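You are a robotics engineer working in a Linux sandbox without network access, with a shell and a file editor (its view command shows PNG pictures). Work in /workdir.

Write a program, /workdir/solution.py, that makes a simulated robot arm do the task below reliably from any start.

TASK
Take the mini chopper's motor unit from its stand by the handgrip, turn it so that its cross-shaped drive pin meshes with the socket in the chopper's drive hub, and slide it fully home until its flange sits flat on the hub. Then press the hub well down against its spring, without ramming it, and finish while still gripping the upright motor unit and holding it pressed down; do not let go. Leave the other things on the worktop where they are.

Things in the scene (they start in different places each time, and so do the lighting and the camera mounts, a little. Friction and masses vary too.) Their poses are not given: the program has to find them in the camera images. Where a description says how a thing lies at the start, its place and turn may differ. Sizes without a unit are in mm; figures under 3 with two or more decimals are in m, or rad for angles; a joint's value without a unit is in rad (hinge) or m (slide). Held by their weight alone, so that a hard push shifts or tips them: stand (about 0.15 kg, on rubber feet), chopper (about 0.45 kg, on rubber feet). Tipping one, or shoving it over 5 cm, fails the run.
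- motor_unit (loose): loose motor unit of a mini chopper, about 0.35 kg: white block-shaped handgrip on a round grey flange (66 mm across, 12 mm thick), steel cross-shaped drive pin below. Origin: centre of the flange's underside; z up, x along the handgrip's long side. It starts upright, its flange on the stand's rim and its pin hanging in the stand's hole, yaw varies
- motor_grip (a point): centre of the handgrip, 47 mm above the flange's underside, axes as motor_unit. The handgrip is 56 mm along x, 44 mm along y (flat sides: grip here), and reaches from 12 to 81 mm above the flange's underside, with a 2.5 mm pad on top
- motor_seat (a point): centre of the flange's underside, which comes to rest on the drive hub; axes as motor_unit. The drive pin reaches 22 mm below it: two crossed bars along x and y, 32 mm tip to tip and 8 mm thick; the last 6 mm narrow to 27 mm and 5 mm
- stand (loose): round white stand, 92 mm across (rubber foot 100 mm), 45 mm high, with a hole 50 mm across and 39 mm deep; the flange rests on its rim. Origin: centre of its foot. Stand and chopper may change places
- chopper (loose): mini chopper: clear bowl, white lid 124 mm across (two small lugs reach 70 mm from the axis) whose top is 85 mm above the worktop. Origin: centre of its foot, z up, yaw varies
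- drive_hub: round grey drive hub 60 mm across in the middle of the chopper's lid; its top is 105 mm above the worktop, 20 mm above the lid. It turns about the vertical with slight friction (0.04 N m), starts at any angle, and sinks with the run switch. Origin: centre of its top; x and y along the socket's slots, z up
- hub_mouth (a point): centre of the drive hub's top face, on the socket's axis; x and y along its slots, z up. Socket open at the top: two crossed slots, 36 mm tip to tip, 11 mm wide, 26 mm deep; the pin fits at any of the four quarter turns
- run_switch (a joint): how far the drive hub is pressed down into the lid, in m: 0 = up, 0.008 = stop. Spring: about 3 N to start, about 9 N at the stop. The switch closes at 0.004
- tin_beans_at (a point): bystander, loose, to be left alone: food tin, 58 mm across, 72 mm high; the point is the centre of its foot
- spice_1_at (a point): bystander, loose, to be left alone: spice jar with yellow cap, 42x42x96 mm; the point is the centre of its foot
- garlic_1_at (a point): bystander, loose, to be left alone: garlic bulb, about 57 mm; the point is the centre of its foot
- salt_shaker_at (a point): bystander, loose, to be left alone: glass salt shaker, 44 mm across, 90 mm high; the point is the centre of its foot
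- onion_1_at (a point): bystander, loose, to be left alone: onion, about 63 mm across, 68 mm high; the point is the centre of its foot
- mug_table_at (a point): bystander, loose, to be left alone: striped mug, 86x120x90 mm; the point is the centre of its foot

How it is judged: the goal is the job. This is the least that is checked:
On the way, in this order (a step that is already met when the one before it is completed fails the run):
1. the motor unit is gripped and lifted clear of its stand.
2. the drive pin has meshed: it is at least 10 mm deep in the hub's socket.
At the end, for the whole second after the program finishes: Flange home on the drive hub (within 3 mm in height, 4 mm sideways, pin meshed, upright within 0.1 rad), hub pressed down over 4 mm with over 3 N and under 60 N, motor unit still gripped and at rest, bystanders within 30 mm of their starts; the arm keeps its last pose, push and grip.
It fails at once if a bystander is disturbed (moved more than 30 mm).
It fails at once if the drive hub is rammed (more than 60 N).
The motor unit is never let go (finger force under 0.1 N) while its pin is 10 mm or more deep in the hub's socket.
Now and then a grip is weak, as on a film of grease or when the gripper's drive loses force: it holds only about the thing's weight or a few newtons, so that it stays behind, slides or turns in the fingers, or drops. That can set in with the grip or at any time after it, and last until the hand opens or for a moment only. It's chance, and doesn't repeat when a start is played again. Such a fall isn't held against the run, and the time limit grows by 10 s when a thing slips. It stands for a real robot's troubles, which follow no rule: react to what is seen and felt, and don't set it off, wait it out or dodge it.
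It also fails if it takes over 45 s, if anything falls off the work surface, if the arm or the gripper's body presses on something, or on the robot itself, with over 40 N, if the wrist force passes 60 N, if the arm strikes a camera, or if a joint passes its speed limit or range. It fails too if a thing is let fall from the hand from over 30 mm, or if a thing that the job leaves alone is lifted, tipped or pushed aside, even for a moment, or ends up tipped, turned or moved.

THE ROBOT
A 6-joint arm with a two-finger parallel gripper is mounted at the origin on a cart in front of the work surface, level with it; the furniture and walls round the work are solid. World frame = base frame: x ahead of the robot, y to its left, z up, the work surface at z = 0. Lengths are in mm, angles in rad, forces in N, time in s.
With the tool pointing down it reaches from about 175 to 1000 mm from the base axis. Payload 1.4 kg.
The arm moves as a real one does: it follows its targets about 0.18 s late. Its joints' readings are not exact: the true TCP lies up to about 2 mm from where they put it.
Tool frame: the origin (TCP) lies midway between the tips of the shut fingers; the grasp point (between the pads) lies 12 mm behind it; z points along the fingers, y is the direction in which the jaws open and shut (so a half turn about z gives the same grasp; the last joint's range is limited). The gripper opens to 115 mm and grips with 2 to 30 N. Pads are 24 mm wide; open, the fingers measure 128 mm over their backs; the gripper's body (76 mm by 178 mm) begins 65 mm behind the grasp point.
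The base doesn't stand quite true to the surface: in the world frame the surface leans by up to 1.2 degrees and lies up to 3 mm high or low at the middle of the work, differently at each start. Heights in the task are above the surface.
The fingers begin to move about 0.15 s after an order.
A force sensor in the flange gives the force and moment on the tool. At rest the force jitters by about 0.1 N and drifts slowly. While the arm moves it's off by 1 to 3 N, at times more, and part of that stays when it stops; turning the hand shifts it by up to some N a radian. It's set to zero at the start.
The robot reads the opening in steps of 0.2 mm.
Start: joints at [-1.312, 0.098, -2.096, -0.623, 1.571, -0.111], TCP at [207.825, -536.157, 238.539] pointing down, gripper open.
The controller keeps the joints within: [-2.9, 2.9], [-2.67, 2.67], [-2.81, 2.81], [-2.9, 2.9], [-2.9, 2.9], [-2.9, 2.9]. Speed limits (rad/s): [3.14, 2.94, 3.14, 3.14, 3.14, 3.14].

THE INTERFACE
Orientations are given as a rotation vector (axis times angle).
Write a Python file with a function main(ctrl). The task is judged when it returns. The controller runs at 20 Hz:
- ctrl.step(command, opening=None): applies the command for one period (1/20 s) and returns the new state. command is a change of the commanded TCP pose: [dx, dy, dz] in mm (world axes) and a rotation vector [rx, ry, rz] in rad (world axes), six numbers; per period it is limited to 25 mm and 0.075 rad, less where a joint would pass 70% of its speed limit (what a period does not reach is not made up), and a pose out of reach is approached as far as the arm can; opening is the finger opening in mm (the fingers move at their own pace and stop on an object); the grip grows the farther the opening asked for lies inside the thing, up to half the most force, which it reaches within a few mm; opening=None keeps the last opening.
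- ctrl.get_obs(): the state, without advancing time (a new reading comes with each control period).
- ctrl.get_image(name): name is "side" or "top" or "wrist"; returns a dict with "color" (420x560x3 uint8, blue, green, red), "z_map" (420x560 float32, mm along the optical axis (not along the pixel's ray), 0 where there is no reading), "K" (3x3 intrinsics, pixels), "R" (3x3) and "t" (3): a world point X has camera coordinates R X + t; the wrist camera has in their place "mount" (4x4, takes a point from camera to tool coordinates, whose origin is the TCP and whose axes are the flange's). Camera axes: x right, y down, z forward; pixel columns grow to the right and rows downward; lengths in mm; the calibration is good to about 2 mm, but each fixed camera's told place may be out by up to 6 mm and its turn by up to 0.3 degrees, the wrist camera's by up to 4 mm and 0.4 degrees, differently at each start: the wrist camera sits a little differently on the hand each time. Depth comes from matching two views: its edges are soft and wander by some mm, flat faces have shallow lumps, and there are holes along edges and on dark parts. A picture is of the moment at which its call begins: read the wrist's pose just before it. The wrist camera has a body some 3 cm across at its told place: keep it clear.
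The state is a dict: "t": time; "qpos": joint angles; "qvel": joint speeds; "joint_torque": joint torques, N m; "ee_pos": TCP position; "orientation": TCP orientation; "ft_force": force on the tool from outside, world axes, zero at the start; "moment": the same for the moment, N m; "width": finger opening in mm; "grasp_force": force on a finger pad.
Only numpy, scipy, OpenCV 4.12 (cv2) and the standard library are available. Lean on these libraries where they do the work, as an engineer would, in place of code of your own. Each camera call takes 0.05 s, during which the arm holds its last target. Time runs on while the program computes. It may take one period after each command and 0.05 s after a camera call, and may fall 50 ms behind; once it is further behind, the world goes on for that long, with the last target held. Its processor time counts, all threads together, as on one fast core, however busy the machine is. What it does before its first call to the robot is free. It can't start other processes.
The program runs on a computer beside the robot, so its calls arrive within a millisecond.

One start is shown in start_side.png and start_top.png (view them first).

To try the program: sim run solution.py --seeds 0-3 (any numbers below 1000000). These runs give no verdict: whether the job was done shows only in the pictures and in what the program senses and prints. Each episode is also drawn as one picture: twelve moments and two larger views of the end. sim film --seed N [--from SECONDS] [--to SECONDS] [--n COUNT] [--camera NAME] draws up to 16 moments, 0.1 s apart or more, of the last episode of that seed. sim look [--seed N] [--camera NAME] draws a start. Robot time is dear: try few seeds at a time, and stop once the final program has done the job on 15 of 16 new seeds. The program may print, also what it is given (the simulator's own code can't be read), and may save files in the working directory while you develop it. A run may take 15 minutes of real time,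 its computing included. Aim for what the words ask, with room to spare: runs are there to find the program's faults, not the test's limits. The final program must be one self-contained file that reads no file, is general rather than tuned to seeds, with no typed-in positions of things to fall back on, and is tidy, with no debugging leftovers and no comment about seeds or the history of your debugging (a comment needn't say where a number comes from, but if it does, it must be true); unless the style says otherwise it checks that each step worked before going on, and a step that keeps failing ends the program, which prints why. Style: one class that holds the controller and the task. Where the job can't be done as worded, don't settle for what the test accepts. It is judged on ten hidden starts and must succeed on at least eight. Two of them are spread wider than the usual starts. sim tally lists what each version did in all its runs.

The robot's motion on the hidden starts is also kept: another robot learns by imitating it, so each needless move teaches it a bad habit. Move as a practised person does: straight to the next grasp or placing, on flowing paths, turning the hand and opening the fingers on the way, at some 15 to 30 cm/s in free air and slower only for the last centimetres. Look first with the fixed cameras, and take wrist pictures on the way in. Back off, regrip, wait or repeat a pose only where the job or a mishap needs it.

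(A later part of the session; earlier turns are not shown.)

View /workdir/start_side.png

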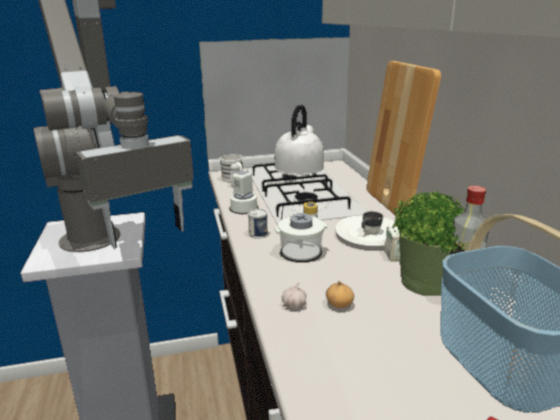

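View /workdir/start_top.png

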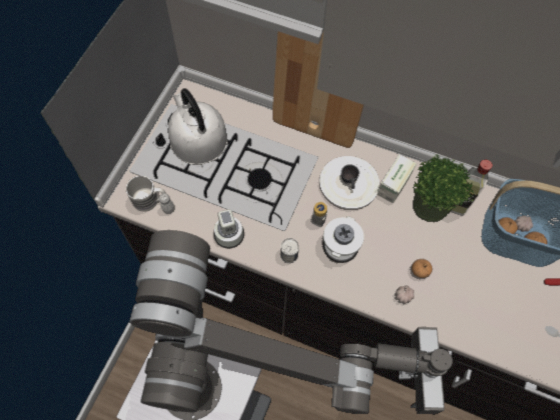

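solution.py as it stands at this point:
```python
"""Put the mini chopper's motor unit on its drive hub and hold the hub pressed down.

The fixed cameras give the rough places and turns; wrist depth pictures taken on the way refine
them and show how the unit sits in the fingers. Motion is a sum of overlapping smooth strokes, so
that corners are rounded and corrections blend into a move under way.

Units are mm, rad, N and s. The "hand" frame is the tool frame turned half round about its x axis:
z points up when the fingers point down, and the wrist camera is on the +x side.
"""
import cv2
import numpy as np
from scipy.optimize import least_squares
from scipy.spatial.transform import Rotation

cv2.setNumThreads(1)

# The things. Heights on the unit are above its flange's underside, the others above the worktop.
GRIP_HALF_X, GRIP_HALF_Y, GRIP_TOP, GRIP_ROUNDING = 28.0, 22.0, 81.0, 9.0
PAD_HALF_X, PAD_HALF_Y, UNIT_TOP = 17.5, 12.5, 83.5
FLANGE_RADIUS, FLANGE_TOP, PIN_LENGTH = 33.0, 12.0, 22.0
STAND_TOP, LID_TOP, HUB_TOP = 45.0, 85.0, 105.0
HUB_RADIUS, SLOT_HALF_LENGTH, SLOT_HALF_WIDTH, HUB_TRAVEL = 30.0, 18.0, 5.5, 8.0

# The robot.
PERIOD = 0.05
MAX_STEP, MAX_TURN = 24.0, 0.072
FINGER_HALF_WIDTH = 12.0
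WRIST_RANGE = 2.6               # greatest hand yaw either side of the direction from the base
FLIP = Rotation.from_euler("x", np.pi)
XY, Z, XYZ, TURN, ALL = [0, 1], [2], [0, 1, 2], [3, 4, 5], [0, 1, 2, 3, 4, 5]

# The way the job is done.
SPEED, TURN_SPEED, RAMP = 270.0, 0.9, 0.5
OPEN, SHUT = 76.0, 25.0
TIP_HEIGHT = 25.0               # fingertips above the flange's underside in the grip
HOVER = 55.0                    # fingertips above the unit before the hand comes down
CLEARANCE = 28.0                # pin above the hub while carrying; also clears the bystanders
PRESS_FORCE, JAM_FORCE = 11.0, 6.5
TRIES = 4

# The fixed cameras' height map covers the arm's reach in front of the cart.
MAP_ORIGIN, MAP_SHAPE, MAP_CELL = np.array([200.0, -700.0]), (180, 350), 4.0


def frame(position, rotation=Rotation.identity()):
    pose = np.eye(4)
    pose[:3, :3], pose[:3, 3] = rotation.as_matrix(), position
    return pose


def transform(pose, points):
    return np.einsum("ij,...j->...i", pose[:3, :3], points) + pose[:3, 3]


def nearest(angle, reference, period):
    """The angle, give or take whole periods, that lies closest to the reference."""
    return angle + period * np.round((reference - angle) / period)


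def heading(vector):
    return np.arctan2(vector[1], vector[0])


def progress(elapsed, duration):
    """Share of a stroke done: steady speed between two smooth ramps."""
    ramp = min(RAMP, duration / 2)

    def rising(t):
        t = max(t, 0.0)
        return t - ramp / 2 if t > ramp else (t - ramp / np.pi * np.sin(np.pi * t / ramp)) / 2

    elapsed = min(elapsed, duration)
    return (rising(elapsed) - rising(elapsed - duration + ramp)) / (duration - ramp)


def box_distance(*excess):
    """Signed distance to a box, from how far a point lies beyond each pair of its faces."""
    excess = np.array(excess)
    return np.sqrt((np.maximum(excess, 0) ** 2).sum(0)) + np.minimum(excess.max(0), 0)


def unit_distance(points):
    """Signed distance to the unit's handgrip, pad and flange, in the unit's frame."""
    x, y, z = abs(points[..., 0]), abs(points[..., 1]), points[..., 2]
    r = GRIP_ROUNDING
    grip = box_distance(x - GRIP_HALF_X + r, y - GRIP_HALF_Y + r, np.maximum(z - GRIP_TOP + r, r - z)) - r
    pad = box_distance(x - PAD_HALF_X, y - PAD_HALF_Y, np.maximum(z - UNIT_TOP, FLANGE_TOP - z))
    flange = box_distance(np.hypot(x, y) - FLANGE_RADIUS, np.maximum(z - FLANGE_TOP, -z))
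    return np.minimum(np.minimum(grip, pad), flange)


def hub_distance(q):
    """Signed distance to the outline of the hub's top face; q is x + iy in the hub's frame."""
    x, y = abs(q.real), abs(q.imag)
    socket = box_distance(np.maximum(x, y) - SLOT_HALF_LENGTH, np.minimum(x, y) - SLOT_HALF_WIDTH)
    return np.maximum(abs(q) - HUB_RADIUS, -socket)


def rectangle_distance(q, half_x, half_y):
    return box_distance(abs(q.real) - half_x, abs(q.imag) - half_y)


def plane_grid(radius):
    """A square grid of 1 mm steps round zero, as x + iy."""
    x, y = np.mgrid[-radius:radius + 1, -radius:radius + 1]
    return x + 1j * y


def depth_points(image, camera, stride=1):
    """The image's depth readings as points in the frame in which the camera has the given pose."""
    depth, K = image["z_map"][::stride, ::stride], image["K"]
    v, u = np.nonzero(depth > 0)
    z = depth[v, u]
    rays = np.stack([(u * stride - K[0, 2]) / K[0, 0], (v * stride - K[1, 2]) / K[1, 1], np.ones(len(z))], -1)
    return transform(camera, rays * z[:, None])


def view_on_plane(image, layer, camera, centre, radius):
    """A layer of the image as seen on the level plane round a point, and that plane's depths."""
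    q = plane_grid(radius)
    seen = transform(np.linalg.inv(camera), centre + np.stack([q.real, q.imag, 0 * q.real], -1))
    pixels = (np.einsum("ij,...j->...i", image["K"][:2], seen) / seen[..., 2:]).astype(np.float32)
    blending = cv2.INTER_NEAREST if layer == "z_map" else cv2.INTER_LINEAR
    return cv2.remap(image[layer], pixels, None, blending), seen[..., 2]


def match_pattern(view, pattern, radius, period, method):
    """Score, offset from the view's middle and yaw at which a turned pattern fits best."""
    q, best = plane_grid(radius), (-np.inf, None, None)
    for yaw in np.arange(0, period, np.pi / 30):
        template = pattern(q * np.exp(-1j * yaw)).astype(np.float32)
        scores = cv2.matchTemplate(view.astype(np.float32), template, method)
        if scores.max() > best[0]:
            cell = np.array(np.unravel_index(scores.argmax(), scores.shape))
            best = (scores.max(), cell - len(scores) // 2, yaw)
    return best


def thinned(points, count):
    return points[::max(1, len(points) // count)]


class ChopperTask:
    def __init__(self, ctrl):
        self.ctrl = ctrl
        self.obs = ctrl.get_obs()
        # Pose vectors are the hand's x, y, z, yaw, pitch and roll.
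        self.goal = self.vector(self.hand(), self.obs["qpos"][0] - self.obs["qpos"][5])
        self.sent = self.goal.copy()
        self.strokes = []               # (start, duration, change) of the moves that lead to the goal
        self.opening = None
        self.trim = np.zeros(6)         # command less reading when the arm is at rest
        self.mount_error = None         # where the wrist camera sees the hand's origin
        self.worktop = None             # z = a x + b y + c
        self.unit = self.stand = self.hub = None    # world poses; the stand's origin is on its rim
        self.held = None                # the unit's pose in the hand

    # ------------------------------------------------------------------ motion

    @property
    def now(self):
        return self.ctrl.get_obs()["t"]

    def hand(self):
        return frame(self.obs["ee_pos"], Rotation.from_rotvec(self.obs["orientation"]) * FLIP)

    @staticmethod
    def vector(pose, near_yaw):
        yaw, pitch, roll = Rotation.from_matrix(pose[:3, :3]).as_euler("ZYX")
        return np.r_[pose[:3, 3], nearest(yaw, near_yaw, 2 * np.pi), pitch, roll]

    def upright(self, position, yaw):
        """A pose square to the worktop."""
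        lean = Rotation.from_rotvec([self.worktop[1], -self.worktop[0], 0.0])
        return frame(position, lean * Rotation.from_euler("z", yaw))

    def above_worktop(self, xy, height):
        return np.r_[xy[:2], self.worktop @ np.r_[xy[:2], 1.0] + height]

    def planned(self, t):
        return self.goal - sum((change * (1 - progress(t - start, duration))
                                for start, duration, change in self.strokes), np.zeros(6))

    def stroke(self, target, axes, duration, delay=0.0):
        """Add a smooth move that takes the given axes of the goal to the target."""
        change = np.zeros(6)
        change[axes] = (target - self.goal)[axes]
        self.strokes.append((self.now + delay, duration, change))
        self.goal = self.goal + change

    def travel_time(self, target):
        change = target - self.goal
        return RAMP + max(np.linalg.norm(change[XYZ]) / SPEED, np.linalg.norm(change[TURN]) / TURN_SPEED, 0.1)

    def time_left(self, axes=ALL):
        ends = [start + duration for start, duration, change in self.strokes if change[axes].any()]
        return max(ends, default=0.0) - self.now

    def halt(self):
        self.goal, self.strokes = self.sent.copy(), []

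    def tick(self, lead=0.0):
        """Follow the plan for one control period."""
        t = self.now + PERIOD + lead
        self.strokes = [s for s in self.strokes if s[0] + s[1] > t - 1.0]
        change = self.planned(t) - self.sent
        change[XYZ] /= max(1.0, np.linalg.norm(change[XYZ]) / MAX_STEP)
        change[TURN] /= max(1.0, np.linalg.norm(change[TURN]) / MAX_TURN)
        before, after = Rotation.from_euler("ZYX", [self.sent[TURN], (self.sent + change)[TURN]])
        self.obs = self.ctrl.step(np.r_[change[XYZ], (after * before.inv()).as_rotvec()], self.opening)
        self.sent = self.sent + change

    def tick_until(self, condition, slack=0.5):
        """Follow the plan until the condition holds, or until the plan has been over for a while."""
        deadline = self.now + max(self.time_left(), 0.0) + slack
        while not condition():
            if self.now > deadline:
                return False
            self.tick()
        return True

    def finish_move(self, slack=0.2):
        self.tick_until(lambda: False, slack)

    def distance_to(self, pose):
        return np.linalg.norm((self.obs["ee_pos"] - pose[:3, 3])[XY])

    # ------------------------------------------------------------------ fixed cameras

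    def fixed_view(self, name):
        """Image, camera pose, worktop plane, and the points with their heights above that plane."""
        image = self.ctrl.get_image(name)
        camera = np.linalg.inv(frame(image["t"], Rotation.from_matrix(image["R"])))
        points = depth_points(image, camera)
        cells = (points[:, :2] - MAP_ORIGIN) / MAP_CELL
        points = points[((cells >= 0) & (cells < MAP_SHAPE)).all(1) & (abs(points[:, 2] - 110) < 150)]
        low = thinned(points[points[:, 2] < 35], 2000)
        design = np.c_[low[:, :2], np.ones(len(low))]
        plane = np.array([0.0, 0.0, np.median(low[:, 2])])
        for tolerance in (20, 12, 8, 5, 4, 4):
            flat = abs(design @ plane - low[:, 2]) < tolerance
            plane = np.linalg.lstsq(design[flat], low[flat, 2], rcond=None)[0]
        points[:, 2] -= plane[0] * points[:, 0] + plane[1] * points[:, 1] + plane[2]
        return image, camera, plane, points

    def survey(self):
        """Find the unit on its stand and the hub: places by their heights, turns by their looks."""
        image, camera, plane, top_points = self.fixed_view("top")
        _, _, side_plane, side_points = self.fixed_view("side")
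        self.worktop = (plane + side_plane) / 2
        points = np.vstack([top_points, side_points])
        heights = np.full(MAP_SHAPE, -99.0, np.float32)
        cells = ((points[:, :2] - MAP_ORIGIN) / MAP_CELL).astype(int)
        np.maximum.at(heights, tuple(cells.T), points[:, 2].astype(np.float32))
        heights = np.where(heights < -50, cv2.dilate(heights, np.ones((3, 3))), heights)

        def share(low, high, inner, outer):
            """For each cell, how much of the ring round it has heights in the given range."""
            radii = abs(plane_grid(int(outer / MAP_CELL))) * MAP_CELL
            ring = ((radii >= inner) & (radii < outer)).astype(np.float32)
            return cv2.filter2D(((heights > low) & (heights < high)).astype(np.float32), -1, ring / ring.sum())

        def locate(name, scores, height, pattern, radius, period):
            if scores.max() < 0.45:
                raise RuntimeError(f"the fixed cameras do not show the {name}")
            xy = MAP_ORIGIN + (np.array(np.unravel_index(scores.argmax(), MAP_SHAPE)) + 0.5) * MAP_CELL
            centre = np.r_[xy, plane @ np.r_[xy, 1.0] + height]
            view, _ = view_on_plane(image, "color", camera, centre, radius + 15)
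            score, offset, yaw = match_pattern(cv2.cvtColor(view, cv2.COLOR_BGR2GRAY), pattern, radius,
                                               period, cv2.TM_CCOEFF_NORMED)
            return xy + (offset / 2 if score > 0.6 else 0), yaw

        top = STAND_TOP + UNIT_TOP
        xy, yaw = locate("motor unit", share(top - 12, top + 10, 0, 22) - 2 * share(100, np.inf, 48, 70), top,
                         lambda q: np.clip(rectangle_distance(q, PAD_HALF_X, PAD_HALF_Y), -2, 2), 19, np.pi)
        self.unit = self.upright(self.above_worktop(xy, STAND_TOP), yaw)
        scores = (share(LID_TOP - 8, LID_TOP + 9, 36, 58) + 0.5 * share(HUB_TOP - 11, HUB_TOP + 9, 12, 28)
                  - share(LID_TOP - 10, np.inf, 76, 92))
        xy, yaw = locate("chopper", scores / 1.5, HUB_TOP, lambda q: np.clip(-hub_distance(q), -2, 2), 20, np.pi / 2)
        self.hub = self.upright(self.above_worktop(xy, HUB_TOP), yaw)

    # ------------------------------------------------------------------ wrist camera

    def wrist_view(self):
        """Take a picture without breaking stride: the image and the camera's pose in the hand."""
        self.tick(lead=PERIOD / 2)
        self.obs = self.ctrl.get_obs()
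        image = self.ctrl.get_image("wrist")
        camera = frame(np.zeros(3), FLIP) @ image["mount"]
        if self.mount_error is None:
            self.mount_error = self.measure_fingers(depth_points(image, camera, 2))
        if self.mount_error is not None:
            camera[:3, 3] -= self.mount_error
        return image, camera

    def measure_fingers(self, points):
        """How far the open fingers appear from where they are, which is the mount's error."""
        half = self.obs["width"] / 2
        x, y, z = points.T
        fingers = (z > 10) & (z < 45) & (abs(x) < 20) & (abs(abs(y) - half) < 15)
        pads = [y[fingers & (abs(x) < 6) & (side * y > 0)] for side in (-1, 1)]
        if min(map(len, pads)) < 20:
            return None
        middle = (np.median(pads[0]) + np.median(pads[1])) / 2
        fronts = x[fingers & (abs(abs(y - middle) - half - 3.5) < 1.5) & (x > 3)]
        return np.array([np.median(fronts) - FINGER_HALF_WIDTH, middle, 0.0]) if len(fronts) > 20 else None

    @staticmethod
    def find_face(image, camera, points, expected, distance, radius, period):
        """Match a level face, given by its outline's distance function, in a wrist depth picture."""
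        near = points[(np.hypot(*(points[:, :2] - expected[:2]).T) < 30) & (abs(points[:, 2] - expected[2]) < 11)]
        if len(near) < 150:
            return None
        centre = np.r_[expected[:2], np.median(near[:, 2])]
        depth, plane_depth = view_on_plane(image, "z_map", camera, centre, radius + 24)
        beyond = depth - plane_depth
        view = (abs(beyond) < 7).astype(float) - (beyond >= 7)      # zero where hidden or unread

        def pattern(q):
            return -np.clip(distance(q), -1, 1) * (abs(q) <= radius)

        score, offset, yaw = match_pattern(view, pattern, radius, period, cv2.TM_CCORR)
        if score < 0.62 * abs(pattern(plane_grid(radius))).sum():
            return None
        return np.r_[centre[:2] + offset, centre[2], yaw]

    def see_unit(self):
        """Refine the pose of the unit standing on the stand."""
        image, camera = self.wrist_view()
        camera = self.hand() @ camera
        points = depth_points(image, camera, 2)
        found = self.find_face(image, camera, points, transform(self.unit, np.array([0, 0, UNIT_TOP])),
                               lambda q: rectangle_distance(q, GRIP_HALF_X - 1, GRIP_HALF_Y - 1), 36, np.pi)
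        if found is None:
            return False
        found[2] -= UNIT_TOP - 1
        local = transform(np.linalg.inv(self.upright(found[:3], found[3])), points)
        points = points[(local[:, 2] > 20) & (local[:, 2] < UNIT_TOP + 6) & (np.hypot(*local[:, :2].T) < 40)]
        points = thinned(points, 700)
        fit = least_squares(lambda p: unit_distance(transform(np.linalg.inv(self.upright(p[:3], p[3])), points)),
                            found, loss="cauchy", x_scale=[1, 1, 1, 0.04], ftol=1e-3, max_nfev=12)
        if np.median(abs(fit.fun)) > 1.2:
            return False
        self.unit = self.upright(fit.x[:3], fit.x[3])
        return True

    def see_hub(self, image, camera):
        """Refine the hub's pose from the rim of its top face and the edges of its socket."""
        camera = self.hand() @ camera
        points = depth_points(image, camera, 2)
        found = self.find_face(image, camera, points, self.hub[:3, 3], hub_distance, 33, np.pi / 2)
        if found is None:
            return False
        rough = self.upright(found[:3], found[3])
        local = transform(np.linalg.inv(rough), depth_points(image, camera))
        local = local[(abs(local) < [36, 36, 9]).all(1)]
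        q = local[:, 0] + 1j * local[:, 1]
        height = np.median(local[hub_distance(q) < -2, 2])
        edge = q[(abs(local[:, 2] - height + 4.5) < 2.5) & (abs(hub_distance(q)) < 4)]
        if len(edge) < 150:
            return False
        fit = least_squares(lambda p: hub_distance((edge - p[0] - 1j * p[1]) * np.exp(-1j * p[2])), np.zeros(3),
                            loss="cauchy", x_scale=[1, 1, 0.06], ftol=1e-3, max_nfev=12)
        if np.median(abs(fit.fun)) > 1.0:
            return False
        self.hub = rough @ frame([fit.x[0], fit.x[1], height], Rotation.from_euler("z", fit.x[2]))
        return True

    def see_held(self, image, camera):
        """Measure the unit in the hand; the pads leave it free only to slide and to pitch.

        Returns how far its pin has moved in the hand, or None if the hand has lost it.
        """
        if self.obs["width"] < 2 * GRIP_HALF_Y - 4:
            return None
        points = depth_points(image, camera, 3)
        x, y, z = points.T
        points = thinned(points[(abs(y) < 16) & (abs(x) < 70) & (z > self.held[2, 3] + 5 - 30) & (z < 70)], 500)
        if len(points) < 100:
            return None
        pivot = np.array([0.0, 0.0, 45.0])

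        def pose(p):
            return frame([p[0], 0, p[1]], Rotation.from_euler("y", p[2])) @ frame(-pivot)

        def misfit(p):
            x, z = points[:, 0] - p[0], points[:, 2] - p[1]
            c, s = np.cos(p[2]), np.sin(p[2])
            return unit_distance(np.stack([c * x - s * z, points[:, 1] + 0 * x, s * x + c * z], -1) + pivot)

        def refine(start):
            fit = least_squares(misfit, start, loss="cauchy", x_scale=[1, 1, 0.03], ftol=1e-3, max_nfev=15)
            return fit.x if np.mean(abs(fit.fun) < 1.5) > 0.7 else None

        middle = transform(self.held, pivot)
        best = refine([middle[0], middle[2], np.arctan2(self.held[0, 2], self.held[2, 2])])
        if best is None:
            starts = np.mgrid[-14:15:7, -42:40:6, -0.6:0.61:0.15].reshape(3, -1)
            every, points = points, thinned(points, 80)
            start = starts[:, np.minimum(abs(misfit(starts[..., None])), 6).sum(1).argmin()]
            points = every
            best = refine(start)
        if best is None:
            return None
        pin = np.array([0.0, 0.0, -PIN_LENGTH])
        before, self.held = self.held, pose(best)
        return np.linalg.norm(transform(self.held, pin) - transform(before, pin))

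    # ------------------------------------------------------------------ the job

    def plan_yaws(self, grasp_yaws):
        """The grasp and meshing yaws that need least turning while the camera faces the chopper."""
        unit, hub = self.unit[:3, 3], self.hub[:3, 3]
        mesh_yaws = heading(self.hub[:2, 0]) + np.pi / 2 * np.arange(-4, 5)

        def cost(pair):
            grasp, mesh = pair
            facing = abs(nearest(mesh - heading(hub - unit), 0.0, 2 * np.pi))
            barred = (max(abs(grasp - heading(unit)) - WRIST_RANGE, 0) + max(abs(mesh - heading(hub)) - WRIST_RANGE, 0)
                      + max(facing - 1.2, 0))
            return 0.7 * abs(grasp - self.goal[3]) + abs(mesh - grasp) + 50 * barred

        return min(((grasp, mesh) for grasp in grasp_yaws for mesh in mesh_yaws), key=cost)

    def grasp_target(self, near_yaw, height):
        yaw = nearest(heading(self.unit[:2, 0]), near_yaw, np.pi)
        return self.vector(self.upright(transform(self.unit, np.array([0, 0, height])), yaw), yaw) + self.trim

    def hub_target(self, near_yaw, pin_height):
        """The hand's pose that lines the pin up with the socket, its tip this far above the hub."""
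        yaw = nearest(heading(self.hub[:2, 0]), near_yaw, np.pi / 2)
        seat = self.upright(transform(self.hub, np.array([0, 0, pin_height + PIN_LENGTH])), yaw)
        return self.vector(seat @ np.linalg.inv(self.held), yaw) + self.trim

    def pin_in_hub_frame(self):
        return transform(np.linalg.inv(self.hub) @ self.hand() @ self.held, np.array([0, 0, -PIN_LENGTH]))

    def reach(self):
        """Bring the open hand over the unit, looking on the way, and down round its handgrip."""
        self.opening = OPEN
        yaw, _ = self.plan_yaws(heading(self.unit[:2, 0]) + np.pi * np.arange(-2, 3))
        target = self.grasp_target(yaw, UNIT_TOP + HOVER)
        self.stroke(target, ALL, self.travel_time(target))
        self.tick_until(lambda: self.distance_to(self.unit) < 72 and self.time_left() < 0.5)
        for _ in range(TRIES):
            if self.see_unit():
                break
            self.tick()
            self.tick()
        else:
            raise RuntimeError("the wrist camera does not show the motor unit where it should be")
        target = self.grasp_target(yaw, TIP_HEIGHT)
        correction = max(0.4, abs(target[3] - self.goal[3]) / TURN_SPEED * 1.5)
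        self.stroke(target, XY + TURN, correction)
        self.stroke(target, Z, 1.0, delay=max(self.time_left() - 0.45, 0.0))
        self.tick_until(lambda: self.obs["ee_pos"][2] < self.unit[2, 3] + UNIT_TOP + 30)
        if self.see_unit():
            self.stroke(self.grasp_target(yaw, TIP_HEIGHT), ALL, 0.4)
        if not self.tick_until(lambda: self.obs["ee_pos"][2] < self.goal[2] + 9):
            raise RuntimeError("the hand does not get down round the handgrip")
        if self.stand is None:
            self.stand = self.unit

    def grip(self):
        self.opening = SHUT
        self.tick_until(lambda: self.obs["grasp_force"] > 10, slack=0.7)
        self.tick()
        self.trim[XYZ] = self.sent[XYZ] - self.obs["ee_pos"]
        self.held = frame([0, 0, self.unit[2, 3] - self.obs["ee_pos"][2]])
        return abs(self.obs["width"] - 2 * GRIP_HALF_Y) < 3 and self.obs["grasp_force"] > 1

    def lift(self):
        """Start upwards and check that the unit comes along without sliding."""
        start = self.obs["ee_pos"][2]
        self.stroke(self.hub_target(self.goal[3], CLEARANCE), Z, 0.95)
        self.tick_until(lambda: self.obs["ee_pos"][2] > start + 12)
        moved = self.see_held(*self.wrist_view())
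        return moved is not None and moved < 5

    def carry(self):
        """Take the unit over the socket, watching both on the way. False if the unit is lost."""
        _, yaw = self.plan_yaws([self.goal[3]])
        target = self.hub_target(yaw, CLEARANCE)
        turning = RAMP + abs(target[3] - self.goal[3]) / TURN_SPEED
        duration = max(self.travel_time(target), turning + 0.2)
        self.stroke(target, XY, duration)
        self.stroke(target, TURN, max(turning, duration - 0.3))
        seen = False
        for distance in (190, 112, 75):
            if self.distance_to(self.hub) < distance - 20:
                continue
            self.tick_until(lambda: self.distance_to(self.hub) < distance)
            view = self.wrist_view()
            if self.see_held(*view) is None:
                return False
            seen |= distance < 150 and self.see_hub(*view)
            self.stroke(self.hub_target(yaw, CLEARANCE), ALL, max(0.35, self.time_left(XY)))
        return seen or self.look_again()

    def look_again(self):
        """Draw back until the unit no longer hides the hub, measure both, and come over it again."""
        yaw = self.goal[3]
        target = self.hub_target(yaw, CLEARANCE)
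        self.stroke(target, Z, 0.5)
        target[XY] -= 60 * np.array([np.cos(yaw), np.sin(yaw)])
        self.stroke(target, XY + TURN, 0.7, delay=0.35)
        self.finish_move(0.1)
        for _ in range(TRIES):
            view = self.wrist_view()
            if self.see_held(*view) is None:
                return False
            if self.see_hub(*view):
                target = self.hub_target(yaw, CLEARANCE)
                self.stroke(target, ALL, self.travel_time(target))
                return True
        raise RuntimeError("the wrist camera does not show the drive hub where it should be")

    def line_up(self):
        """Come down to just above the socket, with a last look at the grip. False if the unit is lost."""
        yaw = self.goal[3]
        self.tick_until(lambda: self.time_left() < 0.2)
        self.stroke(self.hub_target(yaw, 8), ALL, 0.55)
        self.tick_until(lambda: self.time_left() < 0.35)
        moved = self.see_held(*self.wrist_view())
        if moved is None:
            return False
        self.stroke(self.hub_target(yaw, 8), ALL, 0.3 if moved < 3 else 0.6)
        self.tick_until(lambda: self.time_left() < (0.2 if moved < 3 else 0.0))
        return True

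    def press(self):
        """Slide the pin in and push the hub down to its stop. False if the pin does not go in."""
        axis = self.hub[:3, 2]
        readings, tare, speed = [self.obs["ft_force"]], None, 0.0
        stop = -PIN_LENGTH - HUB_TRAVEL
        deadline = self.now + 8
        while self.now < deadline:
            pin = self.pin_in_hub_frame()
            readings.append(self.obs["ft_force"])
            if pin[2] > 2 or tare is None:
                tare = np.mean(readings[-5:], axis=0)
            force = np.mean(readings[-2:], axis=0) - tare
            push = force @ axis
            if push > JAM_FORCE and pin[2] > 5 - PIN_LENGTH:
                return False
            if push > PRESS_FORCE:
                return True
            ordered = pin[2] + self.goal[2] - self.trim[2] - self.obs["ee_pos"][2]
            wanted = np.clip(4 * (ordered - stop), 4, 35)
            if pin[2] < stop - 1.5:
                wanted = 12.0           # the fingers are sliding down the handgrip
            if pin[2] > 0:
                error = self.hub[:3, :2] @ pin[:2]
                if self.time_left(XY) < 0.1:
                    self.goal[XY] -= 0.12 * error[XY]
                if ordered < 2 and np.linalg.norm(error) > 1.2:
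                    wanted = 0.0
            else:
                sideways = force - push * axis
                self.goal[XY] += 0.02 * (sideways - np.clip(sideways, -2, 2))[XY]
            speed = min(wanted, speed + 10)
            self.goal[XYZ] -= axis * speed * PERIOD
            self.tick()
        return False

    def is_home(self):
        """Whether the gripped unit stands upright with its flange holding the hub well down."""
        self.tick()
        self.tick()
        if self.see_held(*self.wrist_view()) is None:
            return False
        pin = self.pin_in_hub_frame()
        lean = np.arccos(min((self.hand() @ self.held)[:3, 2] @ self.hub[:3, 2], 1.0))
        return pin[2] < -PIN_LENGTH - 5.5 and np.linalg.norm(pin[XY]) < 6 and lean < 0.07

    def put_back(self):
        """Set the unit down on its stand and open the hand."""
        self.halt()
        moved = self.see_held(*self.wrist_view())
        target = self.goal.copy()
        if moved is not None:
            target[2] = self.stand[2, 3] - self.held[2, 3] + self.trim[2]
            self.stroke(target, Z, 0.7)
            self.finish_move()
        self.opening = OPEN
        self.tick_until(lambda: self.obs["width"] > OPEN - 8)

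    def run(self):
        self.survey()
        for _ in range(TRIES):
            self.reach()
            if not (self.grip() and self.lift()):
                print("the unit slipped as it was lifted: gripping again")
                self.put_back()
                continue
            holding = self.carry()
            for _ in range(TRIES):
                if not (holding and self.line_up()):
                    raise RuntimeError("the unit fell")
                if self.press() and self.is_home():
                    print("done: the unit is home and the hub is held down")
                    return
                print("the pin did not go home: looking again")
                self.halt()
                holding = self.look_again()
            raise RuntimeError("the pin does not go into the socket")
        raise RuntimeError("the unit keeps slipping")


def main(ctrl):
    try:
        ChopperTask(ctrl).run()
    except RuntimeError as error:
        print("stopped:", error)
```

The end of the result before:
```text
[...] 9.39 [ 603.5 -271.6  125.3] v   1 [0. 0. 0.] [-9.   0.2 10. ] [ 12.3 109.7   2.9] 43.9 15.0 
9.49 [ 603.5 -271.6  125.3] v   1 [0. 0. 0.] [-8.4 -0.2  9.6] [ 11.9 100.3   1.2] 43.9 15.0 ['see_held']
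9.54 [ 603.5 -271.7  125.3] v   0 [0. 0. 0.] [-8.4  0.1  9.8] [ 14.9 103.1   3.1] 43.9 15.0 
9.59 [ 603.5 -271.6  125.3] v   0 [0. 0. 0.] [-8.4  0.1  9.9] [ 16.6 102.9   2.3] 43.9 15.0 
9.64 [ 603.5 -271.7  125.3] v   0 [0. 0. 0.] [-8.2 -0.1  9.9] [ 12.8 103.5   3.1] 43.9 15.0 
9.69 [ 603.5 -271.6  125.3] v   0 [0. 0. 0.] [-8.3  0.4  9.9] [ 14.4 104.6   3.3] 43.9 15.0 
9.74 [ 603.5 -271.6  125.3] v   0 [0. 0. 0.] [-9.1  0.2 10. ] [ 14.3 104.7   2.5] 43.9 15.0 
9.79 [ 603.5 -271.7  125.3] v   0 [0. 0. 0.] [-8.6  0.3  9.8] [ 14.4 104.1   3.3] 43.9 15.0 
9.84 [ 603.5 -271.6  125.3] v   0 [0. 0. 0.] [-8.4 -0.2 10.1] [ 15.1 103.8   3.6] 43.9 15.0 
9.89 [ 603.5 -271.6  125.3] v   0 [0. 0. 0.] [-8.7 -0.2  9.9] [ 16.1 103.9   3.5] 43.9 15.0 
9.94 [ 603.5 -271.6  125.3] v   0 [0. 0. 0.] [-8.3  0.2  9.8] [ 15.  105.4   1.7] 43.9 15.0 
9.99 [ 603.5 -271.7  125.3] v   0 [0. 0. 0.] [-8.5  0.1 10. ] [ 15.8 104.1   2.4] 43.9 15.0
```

```bash
cd /workdir; cat > ed.py <<'E'
import re
def edit(pairs,f='solution.py'):
    s=open(f).read()
    for a,b in pairs:
        assert s.count(a)==1,(s.count(a),a)
        s=s.replace(a,b)
    open(f,'w').write(s)
def method(name,new,f='solution.py'):
    s=open(f).read()
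    m=re.search(r'(    @staticmethod\n)?    def %s\(.*?(?=\n    def |\n    @|\n    # -----|\n\ndef )'%name,s,re.S)
    assert m,name
    open(f,'w').write(s[:m.start()]+new.strip('\n')+'\n'+s[m.end():])
E
cat > e1.py <<'E'
from ed import *
edit([('''def view_on_plane(image, layer, camera, centre, radius):
    """A layer of the image as seen on the level plane round a point, and that plane's depths."""
    q = plane_grid(radius)
    seen = transform(np.linalg.inv(camera), centre + np.stack([q.real, q.imag, 0 * q.real], -1))
    pixels = (np.einsum("ij,...j->...i", image["K"][:2], seen) / seen[..., 2:]).astype(np.float32)
    blending = cv2.INTER_NEAREST if layer == "z_map" else cv2.INTER_LINEAR
    return cv2.remap(image[layer], pixels, None, blending), seen[..., 2]
''','''def cropped(image, camera, centre, radius):
    """The part of the image that shows a ball round a point."""
    K = image["K"].copy()
    seen = transform(np.linalg.inv(camera), centre)
    pixel, half = K[:2] @ seen / seen[2], K[0, 0] * radius / seen[2]
    (left, top), (right, bottom) = np.maximum([pixel - half, pixel + half], 0).astype(int)
    K[:2, 2] -= left, top
    return {"z_map": image["z_map"][top:bottom, left:right], "K": K}


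def view_on_plane(image, layer, camera, centre, radius):
    """A layer of the image as seen on the level plane round a point, and that plane's depths."""
    q = plane_grid(radius)
    seen = transform(np.linalg.inv(camera), centre + np.stack([q.real, q.imag, 0 * q.real], -1))
    pixels = (np.einsum("ij,...j->...i", image["K"][:2], seen) / seen[..., 2:]).astype(np.float32)
    blending = cv2.INTER_NEAREST if layer == "z_map" else cv2.INTER_LINEAR
    return cv2.remap(image[layer], pixels, None, blending), seen[..., 2]
'''),
('''def match_pattern(view, pattern, radius, period, method):''','''def match_pattern(view, pattern, radius, period, yaw_step, method):'''),
('np.arange(0, period, np.pi / 30)','np.arange(0, period, yaw_step)'),
('period, cv2.TM_CCOEFF_NORMED','period, np.pi / 36, cv2.TM_CCOEFF_NORMED'),
('period, cv2.TM_CCORR','period, np.pi / 16, cv2.TM_CCORR'),
('''        self.mount_error = self.measure_fingers(depth_points(image, camera, 2))''','''        self.mount_error = self.measure_fingers(depth_points(image, camera, 3))'''),
('''        points = depth_points(image, camera, 2)
        found = self.find_face(image, camera, points, transform(self.unit, np.array([0, 0, UNIT_TOP])),
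''','''        top = transform(self.unit, np.array([0, 0, UNIT_TOP]))
        points = depth_points(cropped(image, camera, top, 65), camera, 2)
        found = self.find_face(image, camera, points, top,
'''),
('''            return False
        found[2] -= UNIT_TOP - 1
''','''            return False
        self.tick()
        found[2] -= UNIT_TOP - 1
'''),
('''        camera = self.hand() @ camera
        points = depth_points(image, camera, 2)
        found = self.find_face(image, camera, points, self.hub''','''        points = depth_points(cropped(image, camera, self.hub[:3, 3], 55), camera)
        found = self.find_face(image, camera, points, self.hub'''),
('np.linalg.inv(rough), depth_points(image, camera))','np.linalg.inv(rough), points)'),
('''        before, self.held = self.held, pose(best)''','''        if abs(best[2]) < 0.03:         # within the error of the measurement: still square in the hand
            best[2] = 0.0
        before, self.held = self.held, pose(best)'''),
('''self.obs["ee_pos"][2] < self.goal[2] + 9)''','''self.obs["ee_pos"][2] < self.goal[2] + 22)'''),
('OPEN, SHUT = 76.0','OPEN, SHUT = 74.0'),
('''        self.tick_until(lambda: self.obs["grasp_force"] > 10, slack=0.7)
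        self.tick()
        self.trim[XYZ] = self.sent[XYZ] - self.obs["ee_pos"]
''','''        self.tick_until(lambda: self.obs["grasp_force"] > 1 and self.time_left() < 0, slack=0.7)
        self.trim[XY] = self.sent[XY] - self.obs["ee_pos"][XY]
'''),
('''            view = self.wrist_view()
            if self.see_held(*view) is None:
                return False
            seen |= distance < 150 and self.see_hub(*view)
''','''            image, camera = self.wrist_view()
            hand = self.hand()
            if self.see_held(image, camera) is None:
                return False
            self.tick()
            seen |= distance < 150 and self.see_hub(image, hand @ camera)
'''),
('(190, 112, 75)','(200, 125, 85)'),
('''            view = self.wrist_view()
            if self.see_held(*view) is None:
                return False
            if self.see_hub(*view):''','''            image, camera = self.wrist_view()
            if self.see_held(image, camera) is None:
                return False
            if self.see_hub(image, self.hand() @ camera):'''),
('''        self.tick_until(lambda: self.time_left() < 0.2)
        self.stroke(self.hub_target(yaw, 8), ALL, 0.55)
        self.tick_until(lambda: self.time_left() < 0.35)
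''','''        self.tick_until(lambda: self.time_left() < 0.36)
        self.stroke(self.hub_target(yaw, 8), ALL, 0.6)
        self.tick_until(lambda: self.time_left() < 0.42)
'''),
('''0.3 if moved < 3 else 0.6)
        self.tick_until(lambda: self.time_left() < (0.2 if moved < 3 else 0.0))''','''0.3 if moved < 3 else 0.6)
        self.tick_until(lambda: self.time_left() < (0.22 if moved < 3 else 0.0))'''),
])
E
python3 e1.py; cat solution.py harness.txt > dev.py; sim run dev.py --seeds 2-11 | grep -v -e drawn -e ' reach ' -e line_up -e ' grip '
```

```text
seed 2: stopped at 5.89 s: the force at the wrist passed 60 N (5.89 s, 0.29 s of it while the program computed)
  peaks (forces smoothed over 0.04 s; joint_speed as a share of its limit): {'wrist_N': 60.94, 'joint_speed': 0.34}
  printed:
    the unit slipped as it was lifted: gripping again
seed 3: ran (10.82 s, 0.17 s of it while the program computed)
  peaks (forces smoothed over 0.04 s; joint_speed as a share of its limit): {'wrist_N': 14.69, 'joint_speed': 0.18}
  printed:
    done: the unit is home and the hub is held down
    key 240620
     0.00- 0.27 survey None (([ 542.  , -229.5 ,   37.99,   35.01]), ([492.  ,  68.  ,  98.03,  35.01]))
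     2.42- 2.57 see_unit True (([ 541.86, -220.73,   42.39,   35.98]), 42, ([ 1.28, -0.71,  0.  ]))
     3.07- 3.22 see_unit True (([ 542.19, -221.37,   42.28,   35.97]), 1, ([ 1.28, -0.71,  0.  ]))
     4.37- 4.37 see_held 0.2 (([  0.08, -26.24,   0.  ]), 15.0)
     3.82- 4.37 lift True 
     5.27- 5.27 see_held 0.1 (([  0.07, -26.13,   0.  ]), 15.0)
     5.52- 5.52 see_held 0.0 (([  0.09, -26.16,   0.  ]), 15.0)
     5.57- 5.57 see_hub True (([486.57,  71.01, 103.74,  34.32]), ([ 33.,  79., -70.]))
     5.72- 5.72 see_held 0.1 (([  0.08, -26.22,   0.  ]), 15.0)
     5.77- 5.77 see_hub True (([486.95,  71.02, 103.67,  33.91]), ([ 13.,  34., -70.]))
     4.37- 5.77 carry True 
     6.07- 6.07 see_held 0.1 (([  0.06, -26.16,   0.  ]), 15.0)
     6.17- 8.27 press True [  1.1   -0.17 -30.39]
     8.47- 8.47 see_held 0.1 (([  0.13, -26.19,   0.  ]), 15.0)
     8.27- 8.47 is_home True [  1.51  -0.36 -30.44]
    final F [-6.05 -0.3  16.86]  max lat 6.4  max z 17.1 grasp 15.0
seed 4: ran (11.2 s, 0.15 s of it while the program computed)
  peaks (forces smoothed over 0.04 s; joint_speed as a share of its limit): {'wrist_N': 13.77, 'joint_speed': 0.18}
  printed:
    done: the unit is home and the hub is held down
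    key 231482
     0.00- 0.25 survey None (([ 468.  , -326.  ,   47.35,  115.01]), ([487.5 , 182.  , 107.65,  30.  ]))
     1.70- 1.85 see_unit True (([ 475.35, -327.29,   46.89,  116.39]), 31, ([ 1.86, -0.61,  0.  ]))
     2.40- 2.55 see_unit True (([ 475.63, -328.18,   46.6 ,  116.54]), 1, ([ 1.86, -0.61,  0.  ]))
     3.70- 3.70 see_held 0.2 (([ -0.2 , -27.06,   0.  ]), 15.0)
     3.15- 3.70 lift True 
     5.45- 5.45 see_held 0.0 (([ -0.2 , -27.07,   0.  ]), 15.0)
     5.75- 5.75 see_held 0.1 (([ -0.16, -27.13,   0.  ]), 15.0)
     5.80- 5.80 see_hub True (([491.06, 185.23, 105.41,  27.15]), ([ 39.,  78., -80.]))
     5.95- 5.95 see_held 0.0 (([ -0.14, -27.09,   0.  ]), 15.0)
     6.00- 6.00 see_hub True (([491.65, 185.17, 105.25,  26.75]), ([ 24.,  32., -80.]))
     3.70- 6.00 carry True 
     6.30- 6.30 see_held 0.1 (([ -0.2 , -27.01,   0.  ]), 15.0)
     6.40- 8.65 press True [  1.16   0.24 -30.48]
     8.85- 8.85 see_held 0.1 (([ -0.09, -27.12,   0.  ]), 15.0)
     8.65- 8.85 is_home True [  1.59   0.22 -30.62]
    final F [-4.1  -1.64 16.36]  max lat 4.8  max z 16.7 grasp 15.0
seed 5: ran (11.47 s, 0.07 s of it while the program computed)
  peaks (forces smoothed over 0.04 s; joint_speed as a share of its limit): {'wrist_N': 11.6, 'joint_speed': 0.42}
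  printed:
    done: the unit is home and the hub is held down
    key 227946
     0.00- 0.17 survey None (([488.5 ,  65.  ,  48.94,  45.  ]), ([ 613.5 , -174.  ,  104.35,   15.  ]))
     2.83- 2.98 see_unit True (([490.81,  74.23,  43.08,  46.32]), 40, ([ 3.6 , -1.45,  0.  ]))
     3.58- 3.73 see_unit True (([491.23,  73.72,  43.26,  45.69]), 1, ([ 3.6 , -1.45,  0.  ]))
     4.83- 4.83 see_held 0.3 (([ -0.01, -27.43,   0.  ]), 15.0)
     4.28- 4.83 lift True 
     5.72- 5.72 see_held 0.1 (([  0.02, -27.5 ,   0.  ]), 15.0)
     6.12- 6.12 see_held 0.1 (([ -0.05, -27.45,   0.  ]), 15.0)
     6.17- 6.17 see_hub True (([ 615.14, -170.85,   98.89,   12.8 ]), ([ 77.,  36., -84.]))
     6.28- 6.28 see_held 0.1 (([  0.04, -27.46,   0.  ]), 15.0)
     6.33- 6.33 see_hub True (([ 615.02, -170.7 ,   99.09,   12.72]), ([ 52.,  19., -84.]))
     4.83- 6.33 carry True 
     6.62- 6.62 see_held 0.1 (([ -0.02, -27.5 ,   0.  ]), 15.0)
     6.72- 8.93 press True [  0.55  -1.32 -29.48]
     9.12- 9.12 see_held 0.1 (([  0.03, -27.47,   0.  ]), 15.0)
     8.93- 9.12 is_home True [  0.82  -1.43 -29.47]
    final F [-3.77 -0.25 14.9 ]  max lat 4.1  max z 15.2 grasp 15.0
seed 6: ran (11.46 s, 0.31 s of it while the program computed)
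  peaks (forces smoothed over 0.04 s; joint_speed as a share of its limit): {'wrist_N': 12.55, 'joint_speed': 0.23}
  printed:
    done: the unit is home and the hub is held down
    key 263163
     0.00- 0.41 survey None (([495.  ,  88.5 ,  54.38, 175.01]), ([ 494.5 , -183.5 ,  112.91,   45.  ]))
     3.16- 3.31 see_unit True (([496.77,  93.04,  51.01,  -4.26]), 32, ([ 1.  , -1.85,  0.  ]))
     3.86- 4.01 see_unit True (([497.36,  92.32,  50.82,  -4.17]), 1, ([ 1.  , -1.85,  0.  ]))
     5.16- 5.16 see_held 0.1 (([  0. , -26.9,   0. ]), 15.0)
     4.61- 5.16 lift True 
     6.01- 6.01 see_held 0.0 (([  0.01, -26.9 ,   0.  ]), 15.0)
     6.26- 6.26 see_held 0.0 (([  0.05, -26.91,   0.  ]), 15.0)
     6.31- 6.31 see_hub True (([ 495.83, -182.19,  109.63,   47.17]), ([ 51., -59., -80.]))
     6.41- 6.41 see_held 0.1 (([ -0.  , -26.84,   0.  ]), 15.0)
     6.46- 6.46 see_hub True (([ 495.66, -182.05,  109.96,   45.77]), ([ 29., -29., -80.]))
     5.16- 6.46 carry True 
     6.76- 6.76 see_held 0.1 (([  0.02, -26.92,   0.  ]), 15.0)
     6.86- 8.91 press True [ -0.26  -1.24 -29.64]
     9.11- 9.11 see_held 0.1 (([  0.04, -26.85,   0.  ]), 15.0)
     8.91- 9.11 is_home True [ -0.15  -1.63 -29.6 ]
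    final F [-3.7   1.89 15.44]  max lat 4.5  max z 15.8 grasp 15.0
seed 7: ran (12.01 s, 0.26 s of it while the program computed)
  peaks (forces smoothed over 0.04 s; joint_speed as a share of its limit): {'wrist_N': 12.53, 'joint_speed': 0.22}
  printed:
    done: the unit is home and the hub is held down
    key 231098
     0.00- 0.36 survey None (([502.5 ,  91.  ,  48.73,   4.99]), ([ 542.5 , -263.  ,  102.49,   45.  ]))
     3.11- 3.26 see_unit True (([500.31,  92.76,  48.98,   8.74]), 33, ([1.19, 0.47, 0.  ]))
     3.81- 3.96 see_unit True (([501.34,  92.3 ,  48.92,   9.33]), 1, ([1.19, 0.47, 0.  ]))
     5.11- 5.11 see_held 0.4 (([  0.34, -27.96,   0.  ]), 15.0)
     4.56- 5.11 lift True 
     6.26- 6.26 see_held 0.0 (([  0.3 , -27.98,   0.  ]), 15.0)
     6.51- 6.51 see_held 0.0 (([  0.28, -27.94,   0.  ]), 15.0)
     6.56- 6.56 see_hub True (([ 538.42, -264.78,  103.59,   44.79]), ([ 58., -58., -76.]))
     6.66- 6.66 see_held 0.1 (([  0.32, -27.91,   0.  ]), 15.0)
     6.71- 6.71 see_hub True (([ 537.98, -264.87,  103.87,   44.56]), ([ 31., -31., -77.]))
     5.11- 6.71 carry True 
     7.01- 7.01 see_held 0.0 (([  0.31, -27.94,   0.  ]), 15.0)
     7.11- 9.46 press True [ -0.31  -1.15 -30.22]
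     9.66- 9.66 see_held 0.1 (([  0.31, -27.89,   0.  ]), 15.0)
     9.46- 9.66 is_home True [ -0.26  -1.31 -30.22]
    final F [-4.91  0.3  15.48]  max lat 5.2  max z 15.8 grasp 15.0
seed 8: ran (12.17 s, 0.23 s of it while the program computed)
  peaks (forces smoothed over 0.04 s; joint_speed as a share of its limit): {'wrist_N': 14.12, 'joint_speed': 0.29}
  printed:
    done: the unit is home and the hub is held down
    key 220021
     0.00- 0.33 survey None (([482.5 , 102.5 ,  49.57,  75.01]), ([ 478.  , -338.  ,  109.21,   80.01]))
     3.08- 3.23 see_unit True (([484.65, 110.39,  44.67,  75.24]), 41, ([0.05, 0.84, 0.  ]))
     3.77- 3.92 see_unit True (([485.25, 109.64,  44.69,  75.02]), 1, ([0.05, 0.84, 0.  ]))
     5.08- 5.08 see_held 0.3 (([ -0.15, -27.59,   0.  ]), 15.0)
     4.53- 5.08 lift True 
     6.53- 6.53 see_held 0.1 (([ -0.14, -27.51,   0.  ]), 15.0)
     6.83- 6.83 see_held 0.1 (([ -0.09, -27.59,   0.  ]), 15.0)
     6.88- 6.88 see_hub True (([ 481.48, -334.48,  105.38,   79.62]), ([ 70.,  16., -83.]))
     6.97- 6.97 see_held 0.0 (([ -0.11, -27.59,   0.  ]), 15.0)
     7.03- 7.03 see_hub True (([ 481.48, -334.1 ,  105.6 ,   79.52]), ([ 33.,  10., -82.]))
     5.08- 7.03 carry True 
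     7.33- 7.33 see_held 0.1 (([ -0.09, -27.52,   0.  ]), 15.0)
     7.42- 9.62 press True [ -0.95  -0.74 -29.46]
     9.82- 9.82 see_held 0.1 (([ -0.03, -27.57,   0.  ]), 15.0)
     9.62- 9.82 is_home True [ -1.07  -0.85 -29.55]
    final F [-4.24  3.33 16.43]  max lat 5.7  max z 16.6 grasp 15.0
seed 9: ran (12.06 s, 0.36 s of it while the program computed)
  peaks (forces smoothed over 0.04 s; joint_speed as a share of its limit): {'wrist_N': 12.59, 'joint_speed': 0.36}
  printed:
    done: the unit is home and the hub is held down
    key 240355
     0.00- 0.46 survey None (([505.  ,  40.  ,  45.55, 110.01]), ([ 505.5 , -329.5 ,  106.43,   60.01]))
     3.06- 3.21 see_unit True (([497.56,  37.22,  44.94, 114.22]), 23, ([ 1.13, -2.19,  0.  ]))
     3.76- 3.91 see_unit True (([497.89,  37.08,  45.07, 114.4 ]), 1, ([ 1.13, -2.19,  0.  ]))
     5.06- 5.06 see_held 0.7 (([ -0.7 , -27.82,   0.  ]), 15.0)
     4.51- 5.06 lift True 
     6.21- 6.21 see_held 0.1 (([ -0.68, -27.76,   0.  ]), 15.0)
     6.51- 6.51 see_held 0.0 (([ -0.65, -27.77,   0.  ]), 15.0)
     6.56- 6.56 see_hub True (([ 501.6 , -328.33,  108.19,   59.19]), ([ 36., -64., -78.]))
     6.66- 6.66 see_held 0.1 (([ -0.67, -27.81,   0.  ]), 15.0)
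     6.71- 6.71 see_hub True (([ 501.27, -328.34,  108.24,   58.25]), ([ 16., -34., -78.]))
     5.06- 6.71 carry True 
     7.01- 7.01 see_held 0.0 (([ -0.66, -27.82,   0.  ]), 15.0)
     7.11- 9.51 press True [ -0.58  -1.07 -30.3 ]
     9.71- 9.71 see_held 0.1 (([ -0.68, -27.7 ,   0.  ]), 14.9)
     9.51- 9.71 is_home True [ -0.63  -1.22 -30.26]
    final F [-3.72  2.94 16.07]  max lat 5.2  max z 16.4 grasp 14.9
seed 10: ran (12.47 s, 0.23 s of it while the program computed)
  peaks (forces smoothed over 0.04 s; joint_speed as a share of its limit): {'wrist_N': 12.66, 'joint_speed': 0.24}
  printed:
    done: the unit is home and the hub is held down
    key 226526
     0.00- 0.33 survey None (([476.5, 112. ,  53.9,   0. ]), ([ 535.5 , -374.5 ,  106.03,   50.  ]))
     3.12- 3.27 see_unit True (([477.56, 111.31,  46.13,  -1.17]), 28, ([-1.18,  1.88,  0.  ]))
     3.88- 4.03 see_unit True (([477.96, 110.57,  45.98,  -1.4 ]), 1, ([-1.18,  1.88,  0.  ]))
     5.12- 5.12 see_held 0.3 (([ -0.23, -27.74,   0.  ]), 15.0)
     4.58- 5.12 lift True 
     6.72- 6.72 see_held 0.1 (([ -0.18, -27.68,   0.  ]), 15.0)
     7.03- 7.03 see_held 0.0 (([ -0.18, -27.68,   0.  ]), 15.0)
     7.08- 7.08 see_hub True (([ 538.4 , -375.11,  101.42,   53.34]), ([ 57., -52., -82.]))
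     7.17- 7.17 see_held 0.1 (([ -0.15, -27.78,   0.  ]), 15.0)
     7.22- 7.22 see_hub True (([ 538.04, -374.91,  101.73,   52.83]), ([ 31., -26., -82.]))
     5.12- 7.22 carry True 
     7.53- 7.53 see_held 0.1 (([ -0.24, -27.76,   0.  ]), 15.0)
     7.62- 9.93 press True [ -0.53  -1.2  -29.66]
    10.12-10.12 see_held 0.1 (([ -0.16, -27.66,   0.  ]), 15.0)
     9.93-10.12 is_home True [ -0.53  -1.4  -29.61]
    final F [-3.91  3.22 15.89]  max lat 5.4  max z 16.0 grasp 15.0
seed 11: ran (12.64 s, 0.24 s of it while the program computed)
  peaks (forces smoothed over 0.04 s; joint_speed as a share of its limit): {'wrist_N': 16.3, 'joint_speed': 0.23}
  printed:
    done: the unit is home and the hub is held down
    key 240827
     0.00- 0.34 survey None (([484.  , 114.  ,  42.12,   0.  ]), ([ 484.  , -251.5 ,  103.18,   75.01]))
     3.14- 3.29 see_unit True (([490.67, 115.98,  37.95,   0.44]), 37, ([-2.24, -1.54,  0.  ]))
     3.84- 3.99 see_unit True (([491.34, 115.6 ,  38.31,   1.14]), 1, ([-2.24, -1.54,  0.  ]))
     5.14- 5.14 see_held 0.3 (([  0.08, -27.36,   0.  ]), 15.0)
     4.59- 5.14 lift True 
     6.74- 6.74 see_held 0.1 (([  0.12, -27.27,   0.  ]), 15.0)
     7.19- 7.19 see_held 0.0 (([  0.1 , -27.31,   0.  ]), 15.0)
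     7.24- 7.24 see_hub True (([ 489.49, -251.22,  100.7 ,   75.29]), ([ 95.,  -4., -82.]))
     7.44- 7.44 see_held 0.0 (([  0.07, -27.31,   0.  ]), 15.0)
     7.49- 7.49 see_hub True (([ 489.33, -250.81,  100.8 ,   75.95]), ([ 53.,  11., -82.]))
     5.14- 7.49 carry True 
     7.84- 7.84 see_held 0.0 (([  0.11, -27.28,   0.  ]), 15.0)
     7.94-10.09 press True [ -0.75  -0.76 -29.42]
    10.29-10.29 see_held 0.1 (([  0.12, -27.33,   0.  ]), 15.0)
    10.09-10.29 is_home True [ -0.81  -0.86 -29.52]
    final F [-5.43  3.57 18.22]  max lat 6.8  max z 18.6 grasp 15.0
10 run
```

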